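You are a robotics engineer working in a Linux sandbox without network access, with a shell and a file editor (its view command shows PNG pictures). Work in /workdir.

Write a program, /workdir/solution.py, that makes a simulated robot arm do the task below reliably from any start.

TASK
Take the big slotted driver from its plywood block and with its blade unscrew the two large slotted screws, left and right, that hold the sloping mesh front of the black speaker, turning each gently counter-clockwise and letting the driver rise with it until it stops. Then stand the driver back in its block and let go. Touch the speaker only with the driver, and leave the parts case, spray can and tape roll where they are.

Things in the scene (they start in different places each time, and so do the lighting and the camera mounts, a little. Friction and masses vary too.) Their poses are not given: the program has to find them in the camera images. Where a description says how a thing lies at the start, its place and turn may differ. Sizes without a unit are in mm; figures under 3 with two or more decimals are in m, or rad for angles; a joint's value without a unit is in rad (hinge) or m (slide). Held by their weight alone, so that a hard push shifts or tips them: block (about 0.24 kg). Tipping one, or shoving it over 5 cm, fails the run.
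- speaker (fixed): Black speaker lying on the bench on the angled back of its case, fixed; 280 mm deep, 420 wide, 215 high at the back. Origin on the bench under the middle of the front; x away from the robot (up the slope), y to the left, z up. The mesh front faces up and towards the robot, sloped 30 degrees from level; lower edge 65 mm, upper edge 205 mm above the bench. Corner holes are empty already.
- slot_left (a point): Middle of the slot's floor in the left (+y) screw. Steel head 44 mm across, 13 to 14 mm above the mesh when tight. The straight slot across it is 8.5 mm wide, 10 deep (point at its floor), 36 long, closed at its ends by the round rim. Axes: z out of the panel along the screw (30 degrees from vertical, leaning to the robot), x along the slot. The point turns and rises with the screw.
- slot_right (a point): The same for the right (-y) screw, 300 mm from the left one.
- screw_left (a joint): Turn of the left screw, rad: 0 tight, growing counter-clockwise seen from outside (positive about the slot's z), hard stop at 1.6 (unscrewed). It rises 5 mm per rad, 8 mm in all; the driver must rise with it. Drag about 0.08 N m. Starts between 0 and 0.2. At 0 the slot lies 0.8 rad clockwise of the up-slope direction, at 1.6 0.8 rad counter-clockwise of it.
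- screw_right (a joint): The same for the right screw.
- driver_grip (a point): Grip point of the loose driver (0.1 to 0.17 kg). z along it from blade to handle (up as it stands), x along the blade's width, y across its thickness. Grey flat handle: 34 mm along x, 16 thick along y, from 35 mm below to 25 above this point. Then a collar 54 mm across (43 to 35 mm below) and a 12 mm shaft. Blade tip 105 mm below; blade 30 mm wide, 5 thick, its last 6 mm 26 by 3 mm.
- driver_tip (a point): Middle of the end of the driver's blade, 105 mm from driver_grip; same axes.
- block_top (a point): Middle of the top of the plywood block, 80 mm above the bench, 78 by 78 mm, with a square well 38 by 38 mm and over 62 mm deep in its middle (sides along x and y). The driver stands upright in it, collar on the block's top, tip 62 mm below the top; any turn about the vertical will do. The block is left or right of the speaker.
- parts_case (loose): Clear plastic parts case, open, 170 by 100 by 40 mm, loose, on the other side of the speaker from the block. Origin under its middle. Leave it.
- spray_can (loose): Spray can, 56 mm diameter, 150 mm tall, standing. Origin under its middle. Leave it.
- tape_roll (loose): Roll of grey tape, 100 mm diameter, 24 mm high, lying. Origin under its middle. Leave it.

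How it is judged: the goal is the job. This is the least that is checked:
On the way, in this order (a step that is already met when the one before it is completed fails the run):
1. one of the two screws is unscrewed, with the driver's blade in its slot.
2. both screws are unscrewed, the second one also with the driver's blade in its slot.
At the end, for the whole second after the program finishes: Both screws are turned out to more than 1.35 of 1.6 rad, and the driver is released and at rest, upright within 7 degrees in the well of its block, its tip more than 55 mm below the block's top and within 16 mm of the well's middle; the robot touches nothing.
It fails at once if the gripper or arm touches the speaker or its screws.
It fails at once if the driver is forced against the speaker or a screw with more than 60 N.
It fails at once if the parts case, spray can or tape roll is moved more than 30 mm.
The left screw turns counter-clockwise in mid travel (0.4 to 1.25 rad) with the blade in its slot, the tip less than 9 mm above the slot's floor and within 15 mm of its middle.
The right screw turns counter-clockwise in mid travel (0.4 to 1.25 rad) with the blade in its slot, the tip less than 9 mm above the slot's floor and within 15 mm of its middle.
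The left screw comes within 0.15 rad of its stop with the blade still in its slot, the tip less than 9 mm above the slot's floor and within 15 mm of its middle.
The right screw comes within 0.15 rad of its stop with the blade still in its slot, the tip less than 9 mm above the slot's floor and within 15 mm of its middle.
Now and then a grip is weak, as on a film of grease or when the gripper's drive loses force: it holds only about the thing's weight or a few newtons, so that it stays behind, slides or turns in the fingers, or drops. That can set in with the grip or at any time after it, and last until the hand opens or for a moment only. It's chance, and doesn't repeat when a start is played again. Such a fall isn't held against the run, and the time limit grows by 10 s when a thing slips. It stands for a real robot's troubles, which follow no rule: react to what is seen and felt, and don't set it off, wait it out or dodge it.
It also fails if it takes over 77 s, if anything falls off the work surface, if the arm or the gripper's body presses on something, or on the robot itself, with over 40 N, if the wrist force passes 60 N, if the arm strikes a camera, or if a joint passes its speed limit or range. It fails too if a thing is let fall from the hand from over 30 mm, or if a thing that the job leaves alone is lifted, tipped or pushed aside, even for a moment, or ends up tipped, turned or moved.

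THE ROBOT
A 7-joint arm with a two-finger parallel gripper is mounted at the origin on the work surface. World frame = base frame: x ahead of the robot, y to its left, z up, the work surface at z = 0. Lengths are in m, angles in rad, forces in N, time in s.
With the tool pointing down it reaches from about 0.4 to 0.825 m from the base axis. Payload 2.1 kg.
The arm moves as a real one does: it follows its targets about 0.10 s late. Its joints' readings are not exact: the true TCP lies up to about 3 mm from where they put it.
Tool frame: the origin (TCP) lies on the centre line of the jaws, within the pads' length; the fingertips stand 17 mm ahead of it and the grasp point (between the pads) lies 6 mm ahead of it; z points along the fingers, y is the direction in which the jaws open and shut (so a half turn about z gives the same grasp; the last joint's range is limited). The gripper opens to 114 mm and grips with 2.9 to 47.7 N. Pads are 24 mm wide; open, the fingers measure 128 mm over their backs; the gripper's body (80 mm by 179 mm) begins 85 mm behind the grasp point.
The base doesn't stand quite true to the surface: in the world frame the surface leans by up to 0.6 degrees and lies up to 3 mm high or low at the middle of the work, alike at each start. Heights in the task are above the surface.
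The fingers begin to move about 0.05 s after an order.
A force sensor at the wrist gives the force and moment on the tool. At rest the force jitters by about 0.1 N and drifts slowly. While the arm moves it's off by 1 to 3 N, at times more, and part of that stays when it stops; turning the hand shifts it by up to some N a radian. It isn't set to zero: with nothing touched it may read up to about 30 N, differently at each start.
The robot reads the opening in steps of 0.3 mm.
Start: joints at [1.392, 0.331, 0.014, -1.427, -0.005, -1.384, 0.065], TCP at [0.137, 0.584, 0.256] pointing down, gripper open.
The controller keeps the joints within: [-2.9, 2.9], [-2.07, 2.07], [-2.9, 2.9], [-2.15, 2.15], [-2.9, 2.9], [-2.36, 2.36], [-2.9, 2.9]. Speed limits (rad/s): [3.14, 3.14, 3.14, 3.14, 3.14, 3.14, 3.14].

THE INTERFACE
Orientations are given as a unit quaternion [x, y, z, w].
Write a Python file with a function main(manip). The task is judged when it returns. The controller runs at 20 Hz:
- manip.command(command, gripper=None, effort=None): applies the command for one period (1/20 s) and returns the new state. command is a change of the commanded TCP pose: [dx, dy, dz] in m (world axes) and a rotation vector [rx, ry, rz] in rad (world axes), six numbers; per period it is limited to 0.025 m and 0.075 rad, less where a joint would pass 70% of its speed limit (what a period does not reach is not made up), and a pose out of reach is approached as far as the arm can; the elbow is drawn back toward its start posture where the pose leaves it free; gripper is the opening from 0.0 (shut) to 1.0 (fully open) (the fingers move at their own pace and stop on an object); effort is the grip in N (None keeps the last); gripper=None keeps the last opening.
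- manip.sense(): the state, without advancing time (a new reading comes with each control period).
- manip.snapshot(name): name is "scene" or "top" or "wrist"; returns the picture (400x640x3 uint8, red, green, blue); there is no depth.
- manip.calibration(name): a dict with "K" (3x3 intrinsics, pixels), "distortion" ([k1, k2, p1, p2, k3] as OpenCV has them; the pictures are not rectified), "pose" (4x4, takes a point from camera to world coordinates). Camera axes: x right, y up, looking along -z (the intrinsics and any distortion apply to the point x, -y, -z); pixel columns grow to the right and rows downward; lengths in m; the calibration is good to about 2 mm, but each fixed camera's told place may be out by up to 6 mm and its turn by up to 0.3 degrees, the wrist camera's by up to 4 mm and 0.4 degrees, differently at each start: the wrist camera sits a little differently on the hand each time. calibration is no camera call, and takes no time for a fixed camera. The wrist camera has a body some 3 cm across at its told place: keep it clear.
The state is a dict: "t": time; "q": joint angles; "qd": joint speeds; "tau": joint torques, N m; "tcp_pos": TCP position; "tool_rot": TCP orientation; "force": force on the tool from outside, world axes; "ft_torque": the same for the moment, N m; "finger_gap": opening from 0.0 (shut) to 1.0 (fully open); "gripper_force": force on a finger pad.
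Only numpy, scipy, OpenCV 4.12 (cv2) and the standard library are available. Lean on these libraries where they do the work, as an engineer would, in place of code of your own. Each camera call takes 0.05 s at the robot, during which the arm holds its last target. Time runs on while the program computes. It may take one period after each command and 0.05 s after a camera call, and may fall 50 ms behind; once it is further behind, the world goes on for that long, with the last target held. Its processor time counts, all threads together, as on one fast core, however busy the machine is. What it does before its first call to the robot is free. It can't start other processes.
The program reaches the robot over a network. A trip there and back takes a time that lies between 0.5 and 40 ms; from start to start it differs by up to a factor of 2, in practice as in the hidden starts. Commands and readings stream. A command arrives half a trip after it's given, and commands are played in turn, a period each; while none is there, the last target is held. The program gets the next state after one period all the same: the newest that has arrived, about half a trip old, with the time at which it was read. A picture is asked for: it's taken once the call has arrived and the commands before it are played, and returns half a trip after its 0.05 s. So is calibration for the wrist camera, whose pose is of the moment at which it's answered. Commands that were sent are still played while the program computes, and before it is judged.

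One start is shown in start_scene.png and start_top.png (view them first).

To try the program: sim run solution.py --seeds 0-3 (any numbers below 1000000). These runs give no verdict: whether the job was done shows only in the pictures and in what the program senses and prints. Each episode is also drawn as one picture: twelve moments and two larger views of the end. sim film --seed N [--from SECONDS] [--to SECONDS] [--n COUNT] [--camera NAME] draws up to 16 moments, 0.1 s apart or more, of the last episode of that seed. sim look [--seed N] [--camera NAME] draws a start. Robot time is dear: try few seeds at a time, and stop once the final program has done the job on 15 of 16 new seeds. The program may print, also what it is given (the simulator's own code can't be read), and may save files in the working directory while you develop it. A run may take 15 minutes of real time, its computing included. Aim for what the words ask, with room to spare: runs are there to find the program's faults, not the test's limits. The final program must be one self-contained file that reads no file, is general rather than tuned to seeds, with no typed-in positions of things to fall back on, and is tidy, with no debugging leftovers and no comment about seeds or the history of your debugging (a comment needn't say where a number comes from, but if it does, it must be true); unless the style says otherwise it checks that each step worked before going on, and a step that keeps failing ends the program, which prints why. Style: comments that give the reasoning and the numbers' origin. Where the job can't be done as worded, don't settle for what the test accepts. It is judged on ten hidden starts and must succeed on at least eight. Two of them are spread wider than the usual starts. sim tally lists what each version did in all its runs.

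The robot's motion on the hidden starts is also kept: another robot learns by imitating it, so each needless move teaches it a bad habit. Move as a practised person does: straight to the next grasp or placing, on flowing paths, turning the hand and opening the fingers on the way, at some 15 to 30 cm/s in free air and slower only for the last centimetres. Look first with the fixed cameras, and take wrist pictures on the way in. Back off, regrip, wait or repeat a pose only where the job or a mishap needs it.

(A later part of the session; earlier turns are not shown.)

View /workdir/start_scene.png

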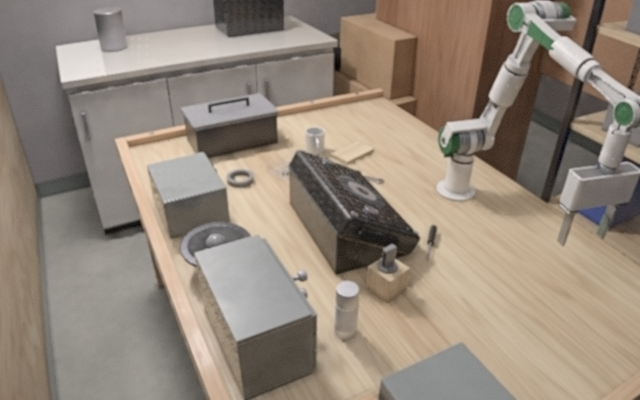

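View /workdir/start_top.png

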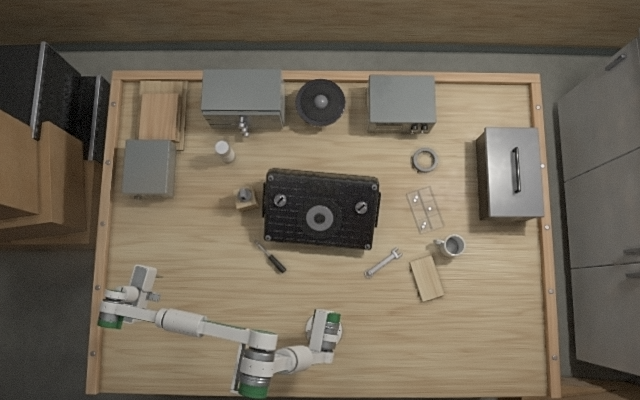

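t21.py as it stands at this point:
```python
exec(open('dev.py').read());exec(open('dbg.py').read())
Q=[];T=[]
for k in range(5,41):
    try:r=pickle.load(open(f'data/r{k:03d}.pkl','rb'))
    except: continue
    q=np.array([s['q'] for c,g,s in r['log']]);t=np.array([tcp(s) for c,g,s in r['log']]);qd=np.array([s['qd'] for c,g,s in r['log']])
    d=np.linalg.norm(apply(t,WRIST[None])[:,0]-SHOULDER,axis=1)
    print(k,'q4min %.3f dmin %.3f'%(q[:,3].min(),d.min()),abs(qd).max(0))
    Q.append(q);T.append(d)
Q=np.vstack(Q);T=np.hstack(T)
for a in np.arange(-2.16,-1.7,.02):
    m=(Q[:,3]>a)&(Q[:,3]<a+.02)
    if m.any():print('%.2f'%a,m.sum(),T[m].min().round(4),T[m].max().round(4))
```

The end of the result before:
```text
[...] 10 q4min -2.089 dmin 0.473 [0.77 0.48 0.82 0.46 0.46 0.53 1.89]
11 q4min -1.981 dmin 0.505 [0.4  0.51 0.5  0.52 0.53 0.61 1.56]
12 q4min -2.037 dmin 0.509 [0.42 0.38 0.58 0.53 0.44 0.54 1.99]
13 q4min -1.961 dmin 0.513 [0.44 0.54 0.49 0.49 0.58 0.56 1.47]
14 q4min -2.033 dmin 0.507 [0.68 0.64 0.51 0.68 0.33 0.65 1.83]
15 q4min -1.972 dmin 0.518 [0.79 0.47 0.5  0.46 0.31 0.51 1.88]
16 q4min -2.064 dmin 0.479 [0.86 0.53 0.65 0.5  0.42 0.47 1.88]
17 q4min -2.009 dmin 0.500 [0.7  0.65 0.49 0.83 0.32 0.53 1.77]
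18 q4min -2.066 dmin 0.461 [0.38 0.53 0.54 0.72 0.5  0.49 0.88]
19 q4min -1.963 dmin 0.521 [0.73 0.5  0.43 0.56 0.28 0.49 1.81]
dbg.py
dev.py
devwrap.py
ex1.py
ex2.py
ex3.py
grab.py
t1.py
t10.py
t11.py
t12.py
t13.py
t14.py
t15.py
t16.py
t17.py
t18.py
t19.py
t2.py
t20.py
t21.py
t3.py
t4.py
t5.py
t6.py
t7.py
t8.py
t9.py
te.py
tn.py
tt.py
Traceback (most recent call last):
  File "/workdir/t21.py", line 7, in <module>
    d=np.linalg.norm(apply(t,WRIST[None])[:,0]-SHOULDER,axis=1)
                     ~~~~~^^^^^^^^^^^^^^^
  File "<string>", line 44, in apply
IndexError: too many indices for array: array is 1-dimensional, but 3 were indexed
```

```bash
cd /workdir; sed -i "s/^    q=np.array(\[s\['q'\]/    if len(r['log'])<5: continue\n&/" t21.py; python3 t21.py | tail -45; cat t18.py | head -40
```

```text
19 q4min -1.963 dmin 0.521 [0.73 0.5  0.43 0.56 0.28 0.49 1.81]
21 q4min -2.123 dmin 0.454 [0.77 0.77 1.11 0.76 0.43 0.5  1.53]
22 q4min -1.954 dmin 0.518 [0.36 0.37 0.48 0.37 0.44 0.52 1.09]
23 q4min -2.003 dmin 0.486 [0.34 0.41 0.49 0.45 0.62 0.5  1.26]
24 q4min -1.996 dmin 0.518 [0.68 0.6  0.77 0.6  0.46 0.66 1.89]
25 q4min -2.049 dmin 0.458 [0.36 0.53 0.66 0.62 0.5  0.5  0.87]
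26 q4min -1.914 dmin 0.527 [0.44 0.4  0.38 0.41 0.52 0.51 1.39]
27 q4min -2.049 dmin 0.458 [0.4  0.62 0.73 0.82 0.52 0.5  1.07]
28 q4min -2.031 dmin 0.488 [0.5  0.65 0.58 0.57 0.59 0.61 1.48]
29 q4min -1.997 dmin 0.485 [0.38 0.32 0.69 0.38 0.71 0.55 1.4 ]
30 q4min -2.036 dmin 0.507 [0.79 0.46 0.6  0.45 0.36 0.64 1.99]
31 q4min -2.074 dmin 0.474 [0.75 0.64 0.7  0.58 0.38 0.54 1.85]
32 q4min -2.144 dmin 0.451 [2.03 1.76 1.69 0.61 2.   0.5  2.38]
33 q4min -2.120 dmin 0.454 [0.76 0.8  0.71 0.79 0.4  0.46 1.78]
34 q4min -2.144 dmin 0.450 [1.78 0.68 1.74 0.59 0.93 0.49 2.34]
35 q4min -2.102 dmin 0.464 [0.79 0.55 0.7  0.58 0.39 0.48 1.91]
36 q4min -2.112 dmin 0.454 [0.5  0.71 0.6  0.83 0.7  0.54 1.61]
37 q4min -2.147 dmin 0.452 [1.73 0.73 0.69 0.79 1.01 0.46 2.26]
38 q4min -2.011 dmin 0.501 [0.37 0.43 0.62 0.51 0.44 0.5  1.26]
39 q4min -1.939 dmin 0.520 [0.39 0.68 0.5  0.68 0.67 0.75 1.63]
40 q4min -2.020 dmin 0.491 [0.7  0.75 0.67 0.72 0.58 0.64 1.98]
-2.16 106 0.4496 0.4621
-2.14 277 0.4503 0.4752
-2.12 571 0.4529 0.4964
-2.10 542 0.453 0.5069
-2.08 431 0.4529 0.5113
-2.06 719 0.4546 0.5313
-2.04 1027 0.4591 0.5389
-2.02 961 0.4693 0.5408
-2.00 1230 0.4662 0.5477
-1.98 1174 0.4699 0.5481
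-1.96 1031 0.4857 0.5557
-1.94 1082 0.4992 0.5654
-1.92 926 0.5067 0.5752
-1.90 681 0.5107 0.5773
-1.88 918 0.5148 0.5829
-1.86 788 0.5234 0.5874
-1.84 531 0.5262 0.5946
-1.82 421 0.5304 0.6019
-1.80 456 0.5353 0.6106
-1.78 314 0.5489 0.6172
-1.76 290 0.5549 0.6251
-1.74 274 0.5619 0.6332
-1.72 211 0.5731 0.6414
-1.70 278 0.5701 0.6437
exec(open('dev.py').read());exec(open('dbg.py').read())
def poly(R,z,ks,n=2):
    v=lambda k:[R*np.cos(k*np.pi/8),R*np.sin(k*np.pi/8),z]
    return np.vstack([segment(v(k),v(k+1),n+2)[1:-1] for k in ks])
G=dict(ctopF=poly(.027,.070,range(-2,2)),ctopS=poly(.027,.070,[-5,-4,3,4],3),cbot=poly(.027,.062,range(-3,3)),
 s0=segment([.0175,-.006,.075],[.0175,.006,.075],8),s1=segment([.017,-.006,.125],[.017,.006,.125],8),
 sl=segment([.0175,-.006,.075],[.0175,-.006,.125],6),sr=segment([.017,.006,.125],[.017,.006,.075],6),
 far=segment([-.0165,-.005,.1295],[-.0165,.005,.1295],6),bl=segment([.015,-.002,.003],[.015,.002,.003],4))
E=np.vstack(list(G.values()));idx=np.cumsum([0]+[len(g) for g in G.values()])
ims=[];R=[]
for k,i,x,z in((1,3,-.5,101.5),(3,3,-.4,102.7),(8,3,-2,104.7),(11,7,-1.5,104.7),(4,3,1.2,99),(7,10,.3,99.7),(6,3,-.7,123),(2,3,-1.4,104.5),(1,5,-.5,101.5),(8,5,-2,104.7)):
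    r=pickle.load(open(f'data/r{k:03d}.pkl','rb'));L=[n for n in r['notes'] if n[0]=='look'];P=r['pics'][2:]
    v=View(P[i]['im'],r['cal']['wrist'],L[i][3]);T,q=fit_edges(v,pose([x*1e-3,0,z*1e-3],np.pi*X),E,[.002,.0005,.004,.002,.01,0],(3,2,1.5,1.5))
    px,ac=edge_pixels(v,T,E);o=np.arange(-2,2.01,.1);d=o[edge_strength(v,px,ac,o).argmax(1)]
    R.append([np.median(d[a:b]) for a,b in zip(idx,idx[1:])]);print(k,T[:3,3]*1e3,'%.3f %.2f'%(T[0,2],q),np.array(R[-1]))
    u=int(v.project(apply(T,[0,0,0]))[1])-25;ims.append(draw(v,T,E,k=5)[u*5:(u+170)*5,255*5:355*5])
print(list(G),np.median(R,0));sheet(ims,5)
```

```bash
cd /workdir; cat > t22.py <<'E'
exec(open('dev.py').read());exec(open('dbg.py').read())
from scipy.optimize import least_squares
Q=[];T=[]
for k in range(5,41):
    r=pickle.load(open(f'data/r{k:03d}.pkl','rb'))
    for c,g,s in r['log'][::6]: Q.append(s['q']);T.append(tcp(s))
Q=np.array(Q);T=np.array(T)
ax=[Z,Y,Z,-Y,Z,-Y,Z]
def rots(Q):
    R=[np.tile(np.eye(3),(len(Q),1,1))]
    for i,a in enumerate(ax):R.append(R[-1]@Rotation.from_rotvec(Q[:,i:i+1]*a).as_matrix())
    return R
R=rots(Q);D=R[-1].swapaxes(1,2)@T[:,:3,:3];print(D.mean(0),D.std(0).max())
A=np.concatenate(R,2).reshape(-1,24);b=T[:,:3,3].ravel()
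x=np.linalg.solve(A.T@A+1e-6*np.eye(24),A.T@b);np.set_printoptions(precision=4);print(x.reshape(8,3),abs(A@x-b).max())
E
python3 t22.py
```

```text
[[-1. -0. -0.]
 [ 0. -1. -0.]
 [-0.  0.  1.]] 2.5414216928235157e-16
[[ 0.     -0.      0.1068]
 [ 0.      0.0332  0.1068]
 [-0.      0.0332  0.2375]
 [ 0.     -0.0337  0.2375]
 [-0.     -0.0337  0.2258]
 [ 0.     -0.018   0.2258]
 [ 0.     -0.018   0.1616]
 [ 0.      0.      0.1616]] 5.337075864586538e-09
```

```bash
cd /workdir; cat > t23.py <<'E'
exec(open('dev.py').read());exec(open('dbg.py').read())
ims=[]
for k,t in((40,26.6),(40,8.8),(36,10.3),(34,17.5)):
    r=pickle.load(open(f'data/r{k:03d}.pkl','rb'));p=min(r['pics'],key=lambda p:abs(p['s1']['t']-t))
    ims.append(cv2.resize(p['im'][60:330,160:480,::-1],None,fx=2.5,fy=2.5,interpolation=cv2.INTER_CUBIC))
sheet(ims,2)
E
python3 t23.py
```

View /workdir/m.png

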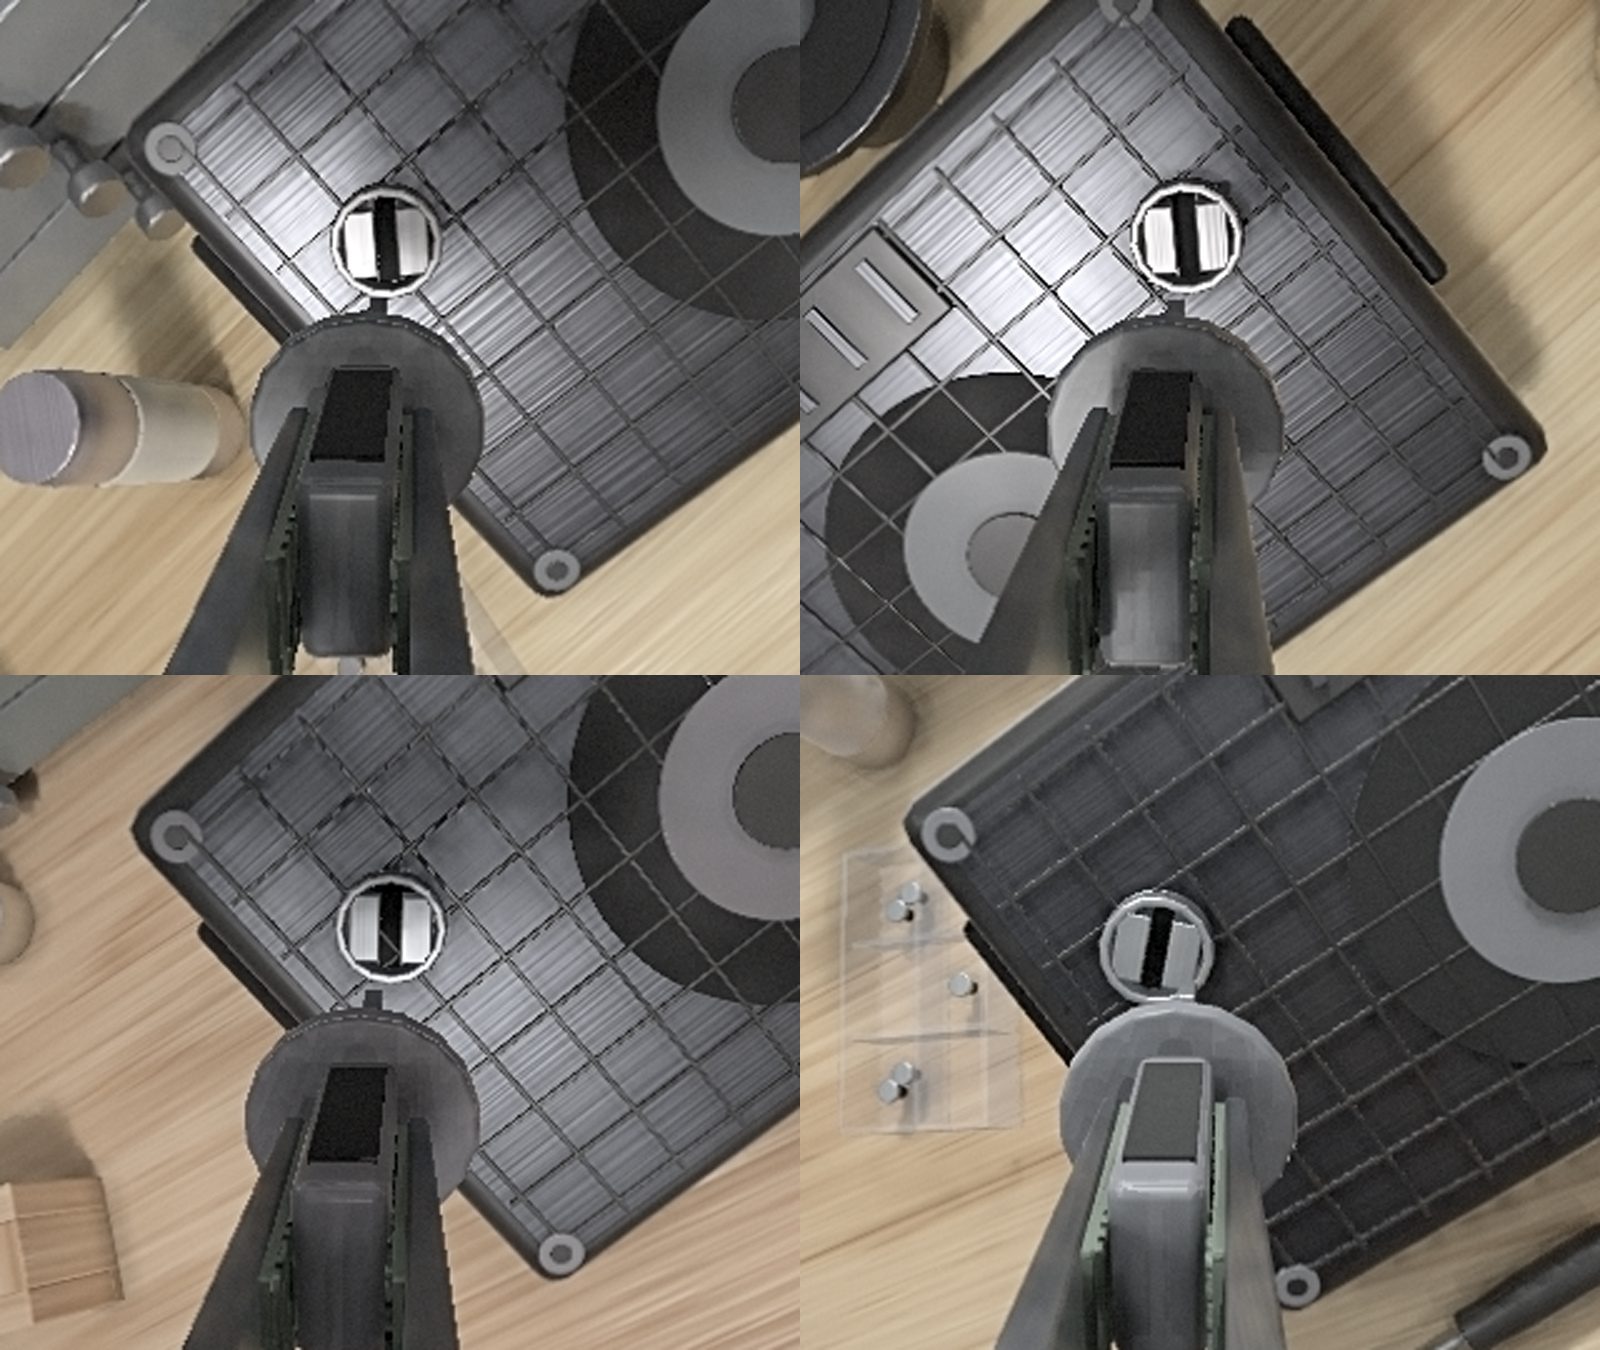

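```bash
cd /workdir; cat > t24.py <<'E'
exec(open('dev.py').read());exec(open('dbg.py').read())
def fit2(view, head, R=20.5):
    def flat(T, cell, half):
        x, y = np.mgrid[-half:half + 1, -half:half + 1] * cell
        return sample(view.rgb, view.project(apply(T, np.stack([x, y, 0 * x], -1)))) @ np.float32([1, 1, 1])
    search, best = np.sqrt(flat(head, 0.001, 47)), (-1, None)
    inner=np.hypot(*np.mgrid[-22:23,-22:23])<21
    second=0
    for angle, pattern in SLOT_PATTERNS.items():
        pattern=np.where(inner,pattern,pattern[inner].mean())
        match = cv2.matchTemplate(search, pattern, cv2.TM_CCOEFF_NORMED)
        if match.max() > best[0]:
            at = np.array(np.unravel_index(match.argmax(), match.shape)) - 25
            best = match.max(), head @ pose([*at * 0.001, 0], angle * Z)
            m=match.copy();cv2.circle(m,tuple((at[::-1]+25).tolist()),6,0,-1);second=m.max()
    cell, half = 0.0005, 46
    pattern, patch = screw_pattern(cell, half), flat(best[1], cell, half)
    patch = np.minimum(patch, np.percentile(patch[pattern > 0.9], 40))
    mask=(np.hypot(*np.mgrid[-half:half+1,-half:half+1])*.5<R).astype('u1')
    match, warp = cv2.findTransformECC(pattern, patch, np.eye(2, 3, dtype=np.float32), cv2.MOTION_AFFINE,(cv2.TERM_CRITERIA_COUNT | cv2.TERM_CRITERIA_EPS, 10, 3e-4), mask, 3)
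    y, x = (warp @ [half, half, 1] - half) * cell
    found = best[1] @ pose([x, y, 0], np.arctan2(warp[0, 1], warp[1, 1]) * Z)
    return found, 1 / warp[1, 1],1/warp[0,0], match,best[0],second
rows=[]
for k in range(10,41):
    r=pickle.load(open(f'data/r{k:03d}.pkl','rb'));N=r['notes'];L=[n for n in N if n[0]=='look']
    if not L or not any(n[0]=='send' for n in N):continue
    top=View(r['pics'][0]['im'],r['cal']['top']);panel=find_panel(top)
    for j,n in enumerate(N):
        if n[0]!='scale':continue
        l=[m for m in N[:j] if m[0]=='look'][-1];p=min(r['pics'],key=lambda p:abs(p['s1']['t']-l[1]))
        aim=l[5]@pose([LOOK_ASIDE,0,-.06]);head=aim.copy();head[:3,:3]=panel[:3,:3]
        v=View(p['im'],r['cal']['wrist'],l[2]@l[3]);a,s,m=fit_screw(v,head);t0=time.process_time();b,s2,s3,m2,c,sec=fit2(v,head);dt=time.process_time()-t0
        nxt=next((m for m in N[j+1:] if m[0] in('turn','look')),None);d=np.nan;D=np.linalg.norm(a[:3,3]-v.camera[:3,3])
        if nxt and nxt[0]=='turn':
            sd=[m for m in N if m[0]=='send' and m[1]<nxt[1]-.01][-1];d=apply(inverse(a),(sd[3]@sd[4])[:3,3])[2]*1e3
        rows.append([d+10,-(s-1)*D*1e3*.97,-(s2-1)*D*1e3*.97,-(s3-1)*D*1e3*.97])
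        print(k,'m %.2f %.2f coarse %.2f %.2f'%(m,m2,c,sec),apply(inverse(a),b[:3,3])[:2]*1e3,'%.3f'%(turn_between(a,b)@a[:3,2]),np.array(rows[-1]),'%.3f'%dt)
R=np.array(rows);R=R[np.isfinite(R[:,0])];E=R[:,1:]-R[:,:1];print(D,np.median(E,0),E.std(0),R[:,0].std(),(E[:,1]+E[:,2]).std()/2)
E
python3 t24.py
```

```text
10 m 0.93 0.96 coarse 0.77 0.49 [-0.11 -0.11] -0.008 [  nan 12.74 16.75 15.02] 0.043
10 m 0.93 0.96 coarse 0.76 0.48 [-0.08 -0.1 ] -0.010 [16.91 14.3  18.01 18.78] 0.041
10 m 0.93 0.97 coarse 0.76 0.48 [-0.02 -0.11] -0.009 [  nan 14.99 17.75 17.96] 0.042
10 m 0.93 0.97 coarse 0.76 0.48 [-0.05 -0.14] -0.007 [  nan 13.68 16.45 15.57] 0.025
10 m 0.93 0.97 coarse 0.77 0.49 [-0.11 -0.11] -0.009 [  nan 13.44 17.22 15.22] 0.043
10 m 0.93 0.97 coarse 0.76 0.50 [-0.08 -0.1 ] -0.010 [  nan 12.3  16.9  15.78] 0.045
11 m 0.95 0.98 coarse 0.68 0.41 [ 0.09 -0.06] -0.002 [13.7  13.5  22.67 20.96] 0.033
11 m 0.97 0.98 coarse 0.68 0.41 [ 0.06 -0.05] -0.002 [  nan 13.03 20.71 17.45] 0.020
11 m 0.96 0.97 coarse 0.66 0.40 [-0.02 -0.04] -0.001 [14.95 14.28 21.58 18.55] 0.025
13 m 0.96 0.98 coarse 0.76 0.42 [ 0.07 -0.09] -0.002 [-0.46 -1.5   9.    6.43] 0.022
13 m 0.96 0.98 coarse 0.75 0.42 [ 0.04 -0.06] -0.000 [ 0.21 -1.11  6.93  4.37] 0.018
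14 m 0.94 0.96 coarse 0.78 0.48 [-0.06 -0.06] -0.007 [-0.53 -2.44  6.94  1.76] 0.024
14 m 0.94 0.97 coarse 0.79 0.46 [-0.15 -0.11] -0.006 [-0.37  0.63  7.43  4.11] 0.023
15 m 0.87 0.97 coarse 0.81 0.51 [ 0.1  -0.03] -0.002 [ 1.56 -3.02  9.5   7.1 ] 0.028
15 m 0.80 0.98 coarse 0.84 0.49 [ 0.18 -0.09] 0.002 [ 2.76 -3.96  8.61  6.74] 0.035
16 m 0.93 0.97 coarse 0.79 0.48 [-0.08 -0.13] -0.010 [-1.71 -0.39  2.95  1.9 ] 0.022
16 m 0.93 0.97 coarse 0.81 0.48 [-0.13 -0.12] -0.011 [3.33 0.65 4.56 3.69] 0.024
17 m 0.94 0.95 coarse 0.78 0.47 [-0.03  0.02] 0.006 [ nan 3.08 5.37 5.64] 0.026
17 m 0.95 0.96 coarse 0.77 0.47 [-0.05 -0.  ] 0.003 [ nan 1.9  5.87 5.25] 0.022
18 m 0.95 0.96 coarse 0.78 0.47 [-0.05  0.01] 0.004 [  nan -1.52  6.11  2.96] 0.030
18 m 0.94 0.96 coarse 0.78 0.51 [-0.02  0.06] 0.001 [  nan -3.71  6.59  4.67] 0.028
19 m 0.95 0.96 coarse 0.75 0.43 [0.02 0.02] -0.002 [  nan -1.33  6.46  5.51] 0.032
19 m 0.95 0.96 coarse 0.78 0.46 [ 0.08 -0.02] -0.001 [  nan -1.97  8.2   3.79] 0.030
21 m 0.94 0.94 coarse 0.73 0.40 [-0.04 -0.05] -0.004 [ nan 2.5  4.08 3.11] 0.034
21 m 0.95 0.96 coarse 0.73 0.42 [-0.14 -0.02] -0.004 [ nan 3.44 2.94 4.2 ] 0.032
22 m 0.90 0.97 coarse 0.80 0.49 [ 0.11 -0.07] 0.005 [  nan -4.07  7.48  6.23] 0.031
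22 m 0.92 0.97 coarse 0.79 0.46 [ 0.05 -0.02] 0.001 [  nan -2.63  6.99  4.33] 0.033
23 m 0.91 0.96 coarse 0.83 0.50 [0.04 0.03] 0.001 [  nan -4.02  7.89  6.11] 0.022
23 m 0.90 0.97 coarse 0.80 0.49 [ 0.09 -0.02] -0.006 [  nan -6.16  6.76  2.72] 0.023
24 m 0.96 0.97 coarse 0.73 0.40 [-0.01 -0.01] 0.003 [ nan 0.46 6.52 2.95] 0.015
24 m 0.96 0.96 coarse 0.77 0.43 [ 0.02 -0.07] 0.004 [ nan 0.61 6.63 4.03] 0.031
25 m 0.94 0.96 coarse 0.77 0.45 [-0.03 -0.03] 0.004 [ nan 1.41 6.12 3.56] 0.027
25 m 0.94 0.95 coarse 0.74 0.44 [-0.07 -0.01] 0.003 [ nan 2.3  4.8  4.92] 0.031
26 m 0.94 0.95 coarse 0.76 0.46 [-0.1   0.02] 0.002 [  nan -0.04  8.66  5.1 ] 0.028
26 m 0.95 0.96 coarse 0.76 0.47 [-0.06  0.02] -0.000 [  nan -1.79  8.56  5.67] 0.024
27 m 0.93 0.97 coarse 0.81 0.50 [-0.05 -0.1 ] -0.008 [ nan 0.64 8.94 4.86] 0.025
27 m 0.94 0.97 coarse 0.81 0.49 [-0.07 -0.09] -0.004 [ nan 0.05 6.61 4.87] 0.025
28 m 0.93 0.96 coarse 0.79 0.50 [-0.08 -0.13] -0.008 [ nan 0.77 6.51 6.31] 0.022
28 m 0.94 0.97 coarse 0.80 0.50 [-0.07 -0.13] -0.009 [  nan -0.16  7.27  3.55] 0.023
29 m 0.95 0.96 coarse 0.77 0.44 [-0.04 -0.04] 0.001 [1.6  2.45 5.32 5.  ] 0.031
29 m 0.94 0.96 coarse 0.78 0.45 [-0.04 -0.03] -0.004 [0.27 0.84 2.9  5.08] 0.031
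30 m 0.93 0.95 coarse 0.79 0.50 [-0.01 -0.05] -0.008 [ 0.78 -0.1   2.76  5.69] 0.019
30 m 0.94 0.95 coarse 0.76 0.45 [-0.05 -0.03] -0.009 [  nan -0.05  2.43  3.48] 0.030
30 m 0.94 0.95 coarse 0.75 0.46 [-0.05 -0.05] -0.004 [3.18 1.22 5.47 3.28] 0.025
31 m 0.92 0.93 coarse 0.73 0.45 [-0.08 -0.04] 0.000 [2.46 3.53 3.65 5.36] 0.031
31 m 0.94 0.94 coarse 0.74 0.46 [-0.1  -0.06] -0.004 [10.15  4.91  6.13  4.74] 0.032
31 m 0.94 0.95 coarse 0.73 0.47 [ 0.05 -0.08] -0.006 [-1.69 -0.21  3.32  2.45] 0.029
32 m 0.94 0.96 coarse 0.77 0.49 [-0.03 -0.02] -0.000 [-1.08 -3.64  4.63  1.98] 0.032
32 m 0.88 0.92 coarse 0.73 0.49 [-0.28 -0.04] -0.000 [   nan -12.31   2.5    5.66] 0.033
32 m 0.94 0.95 coarse 0.78 0.48 [-0.11 -0.02] 0.002 [ 2.3  -1.76  8.12  3.88] 0.031
33 m 0.94 0.95 coarse 0.76 0.49 [-0.06 -0.03] 0.001 [0.37 2.17 2.89 4.51] 0.029
33 m 0.94 0.95 coarse 0.74 0.46 [-0.06 -0.02] 0.007 [ 0.63 -0.14  0.9   2.89] 0.030
34 m 0.94 0.95 coarse 0.75 0.47 [-0.13 -0.06] -0.009 [0.96 0.18 0.65 3.83] 0.027
34 m 0.82 0.94 coarse 0.74 0.44 [-0.21 -0.07] -0.031 [  nan -3.2  -0.91 -0.17] 0.026
34 m 0.93 0.95 coarse 0.75 0.45 [-0.17 -0.07] -0.009 [-2.51  1.41  1.19  1.19] 0.026
35 m 0.94 0.95 coarse 0.76 0.48 [-0.05  0.02] -0.005 [-2.51 -5.98  4.05  0.05] 0.030
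35 m 0.94 0.94 coarse 0.76 0.46 [-0.04 -0.06] -0.005 [-1.05 -0.06  7.81  1.4 ] 0.030
36 m 0.74 0.97 coarse 0.84 0.52 [ 0.28 -0.04] 0.009 [-1.96 -5.02  8.83  5.53] 0.027
36 m 0.81 0.97 coarse 0.84 0.48 [ 0.14 -0.05] 0.001 [ 1.12 -3.14  9.36  6.3 ] 0.031
37 m 0.85 0.96 coarse 0.80 0.51 [0.22 0.07] -0.007 [-2.84 -3.57  6.09  2.81] 0.031
37 m 0.89 0.94 coarse 0.78 0.51 [0.02 0.08] -0.002 [-1.75 -5.6   6.4   3.45] 0.026
38 m 0.95 0.96 coarse 0.75 0.46 [-0.04 -0.01] 0.005 [-0.84 -0.87  5.29  5.19] 0.030
38 m 0.95 0.96 coarse 0.74 0.45 [-0.05  0.01] 0.005 [1.02 0.37 4.86 6.22] 0.034
39 m 0.93 0.96 coarse 0.80 0.50 [-0.03 -0.05] -0.002 [-1.72 -2.12  7.33  4.59] 0.030
39 m 0.94 0.97 coarse 0.80 0.51 [-0.01 -0.03] -0.001 [  nan -1.97  5.23  3.24] 0.031
39 m 0.94 0.97 coarse 0.81 0.50 [-0.04 -0.01] -0.003 [ 1.89 -1.67  7.56  5.08] 0.031
40 m 0.75 0.98 coarse 0.83 0.49 [0.11 0.07] -0.002 [ 0.68 -3.97  9.08  8.94] 0.029
40 m 0.51 0.97 coarse 0.81 0.51 [ 0.2  -0.01] 0.014 [-0.84 -4.7   8.13  7.61] 0.033
0.3589109740070849 [-0.96  5.84  4.06] [2.33 3.35 2.54] 4.706891590280753 2.7447134304693215
```

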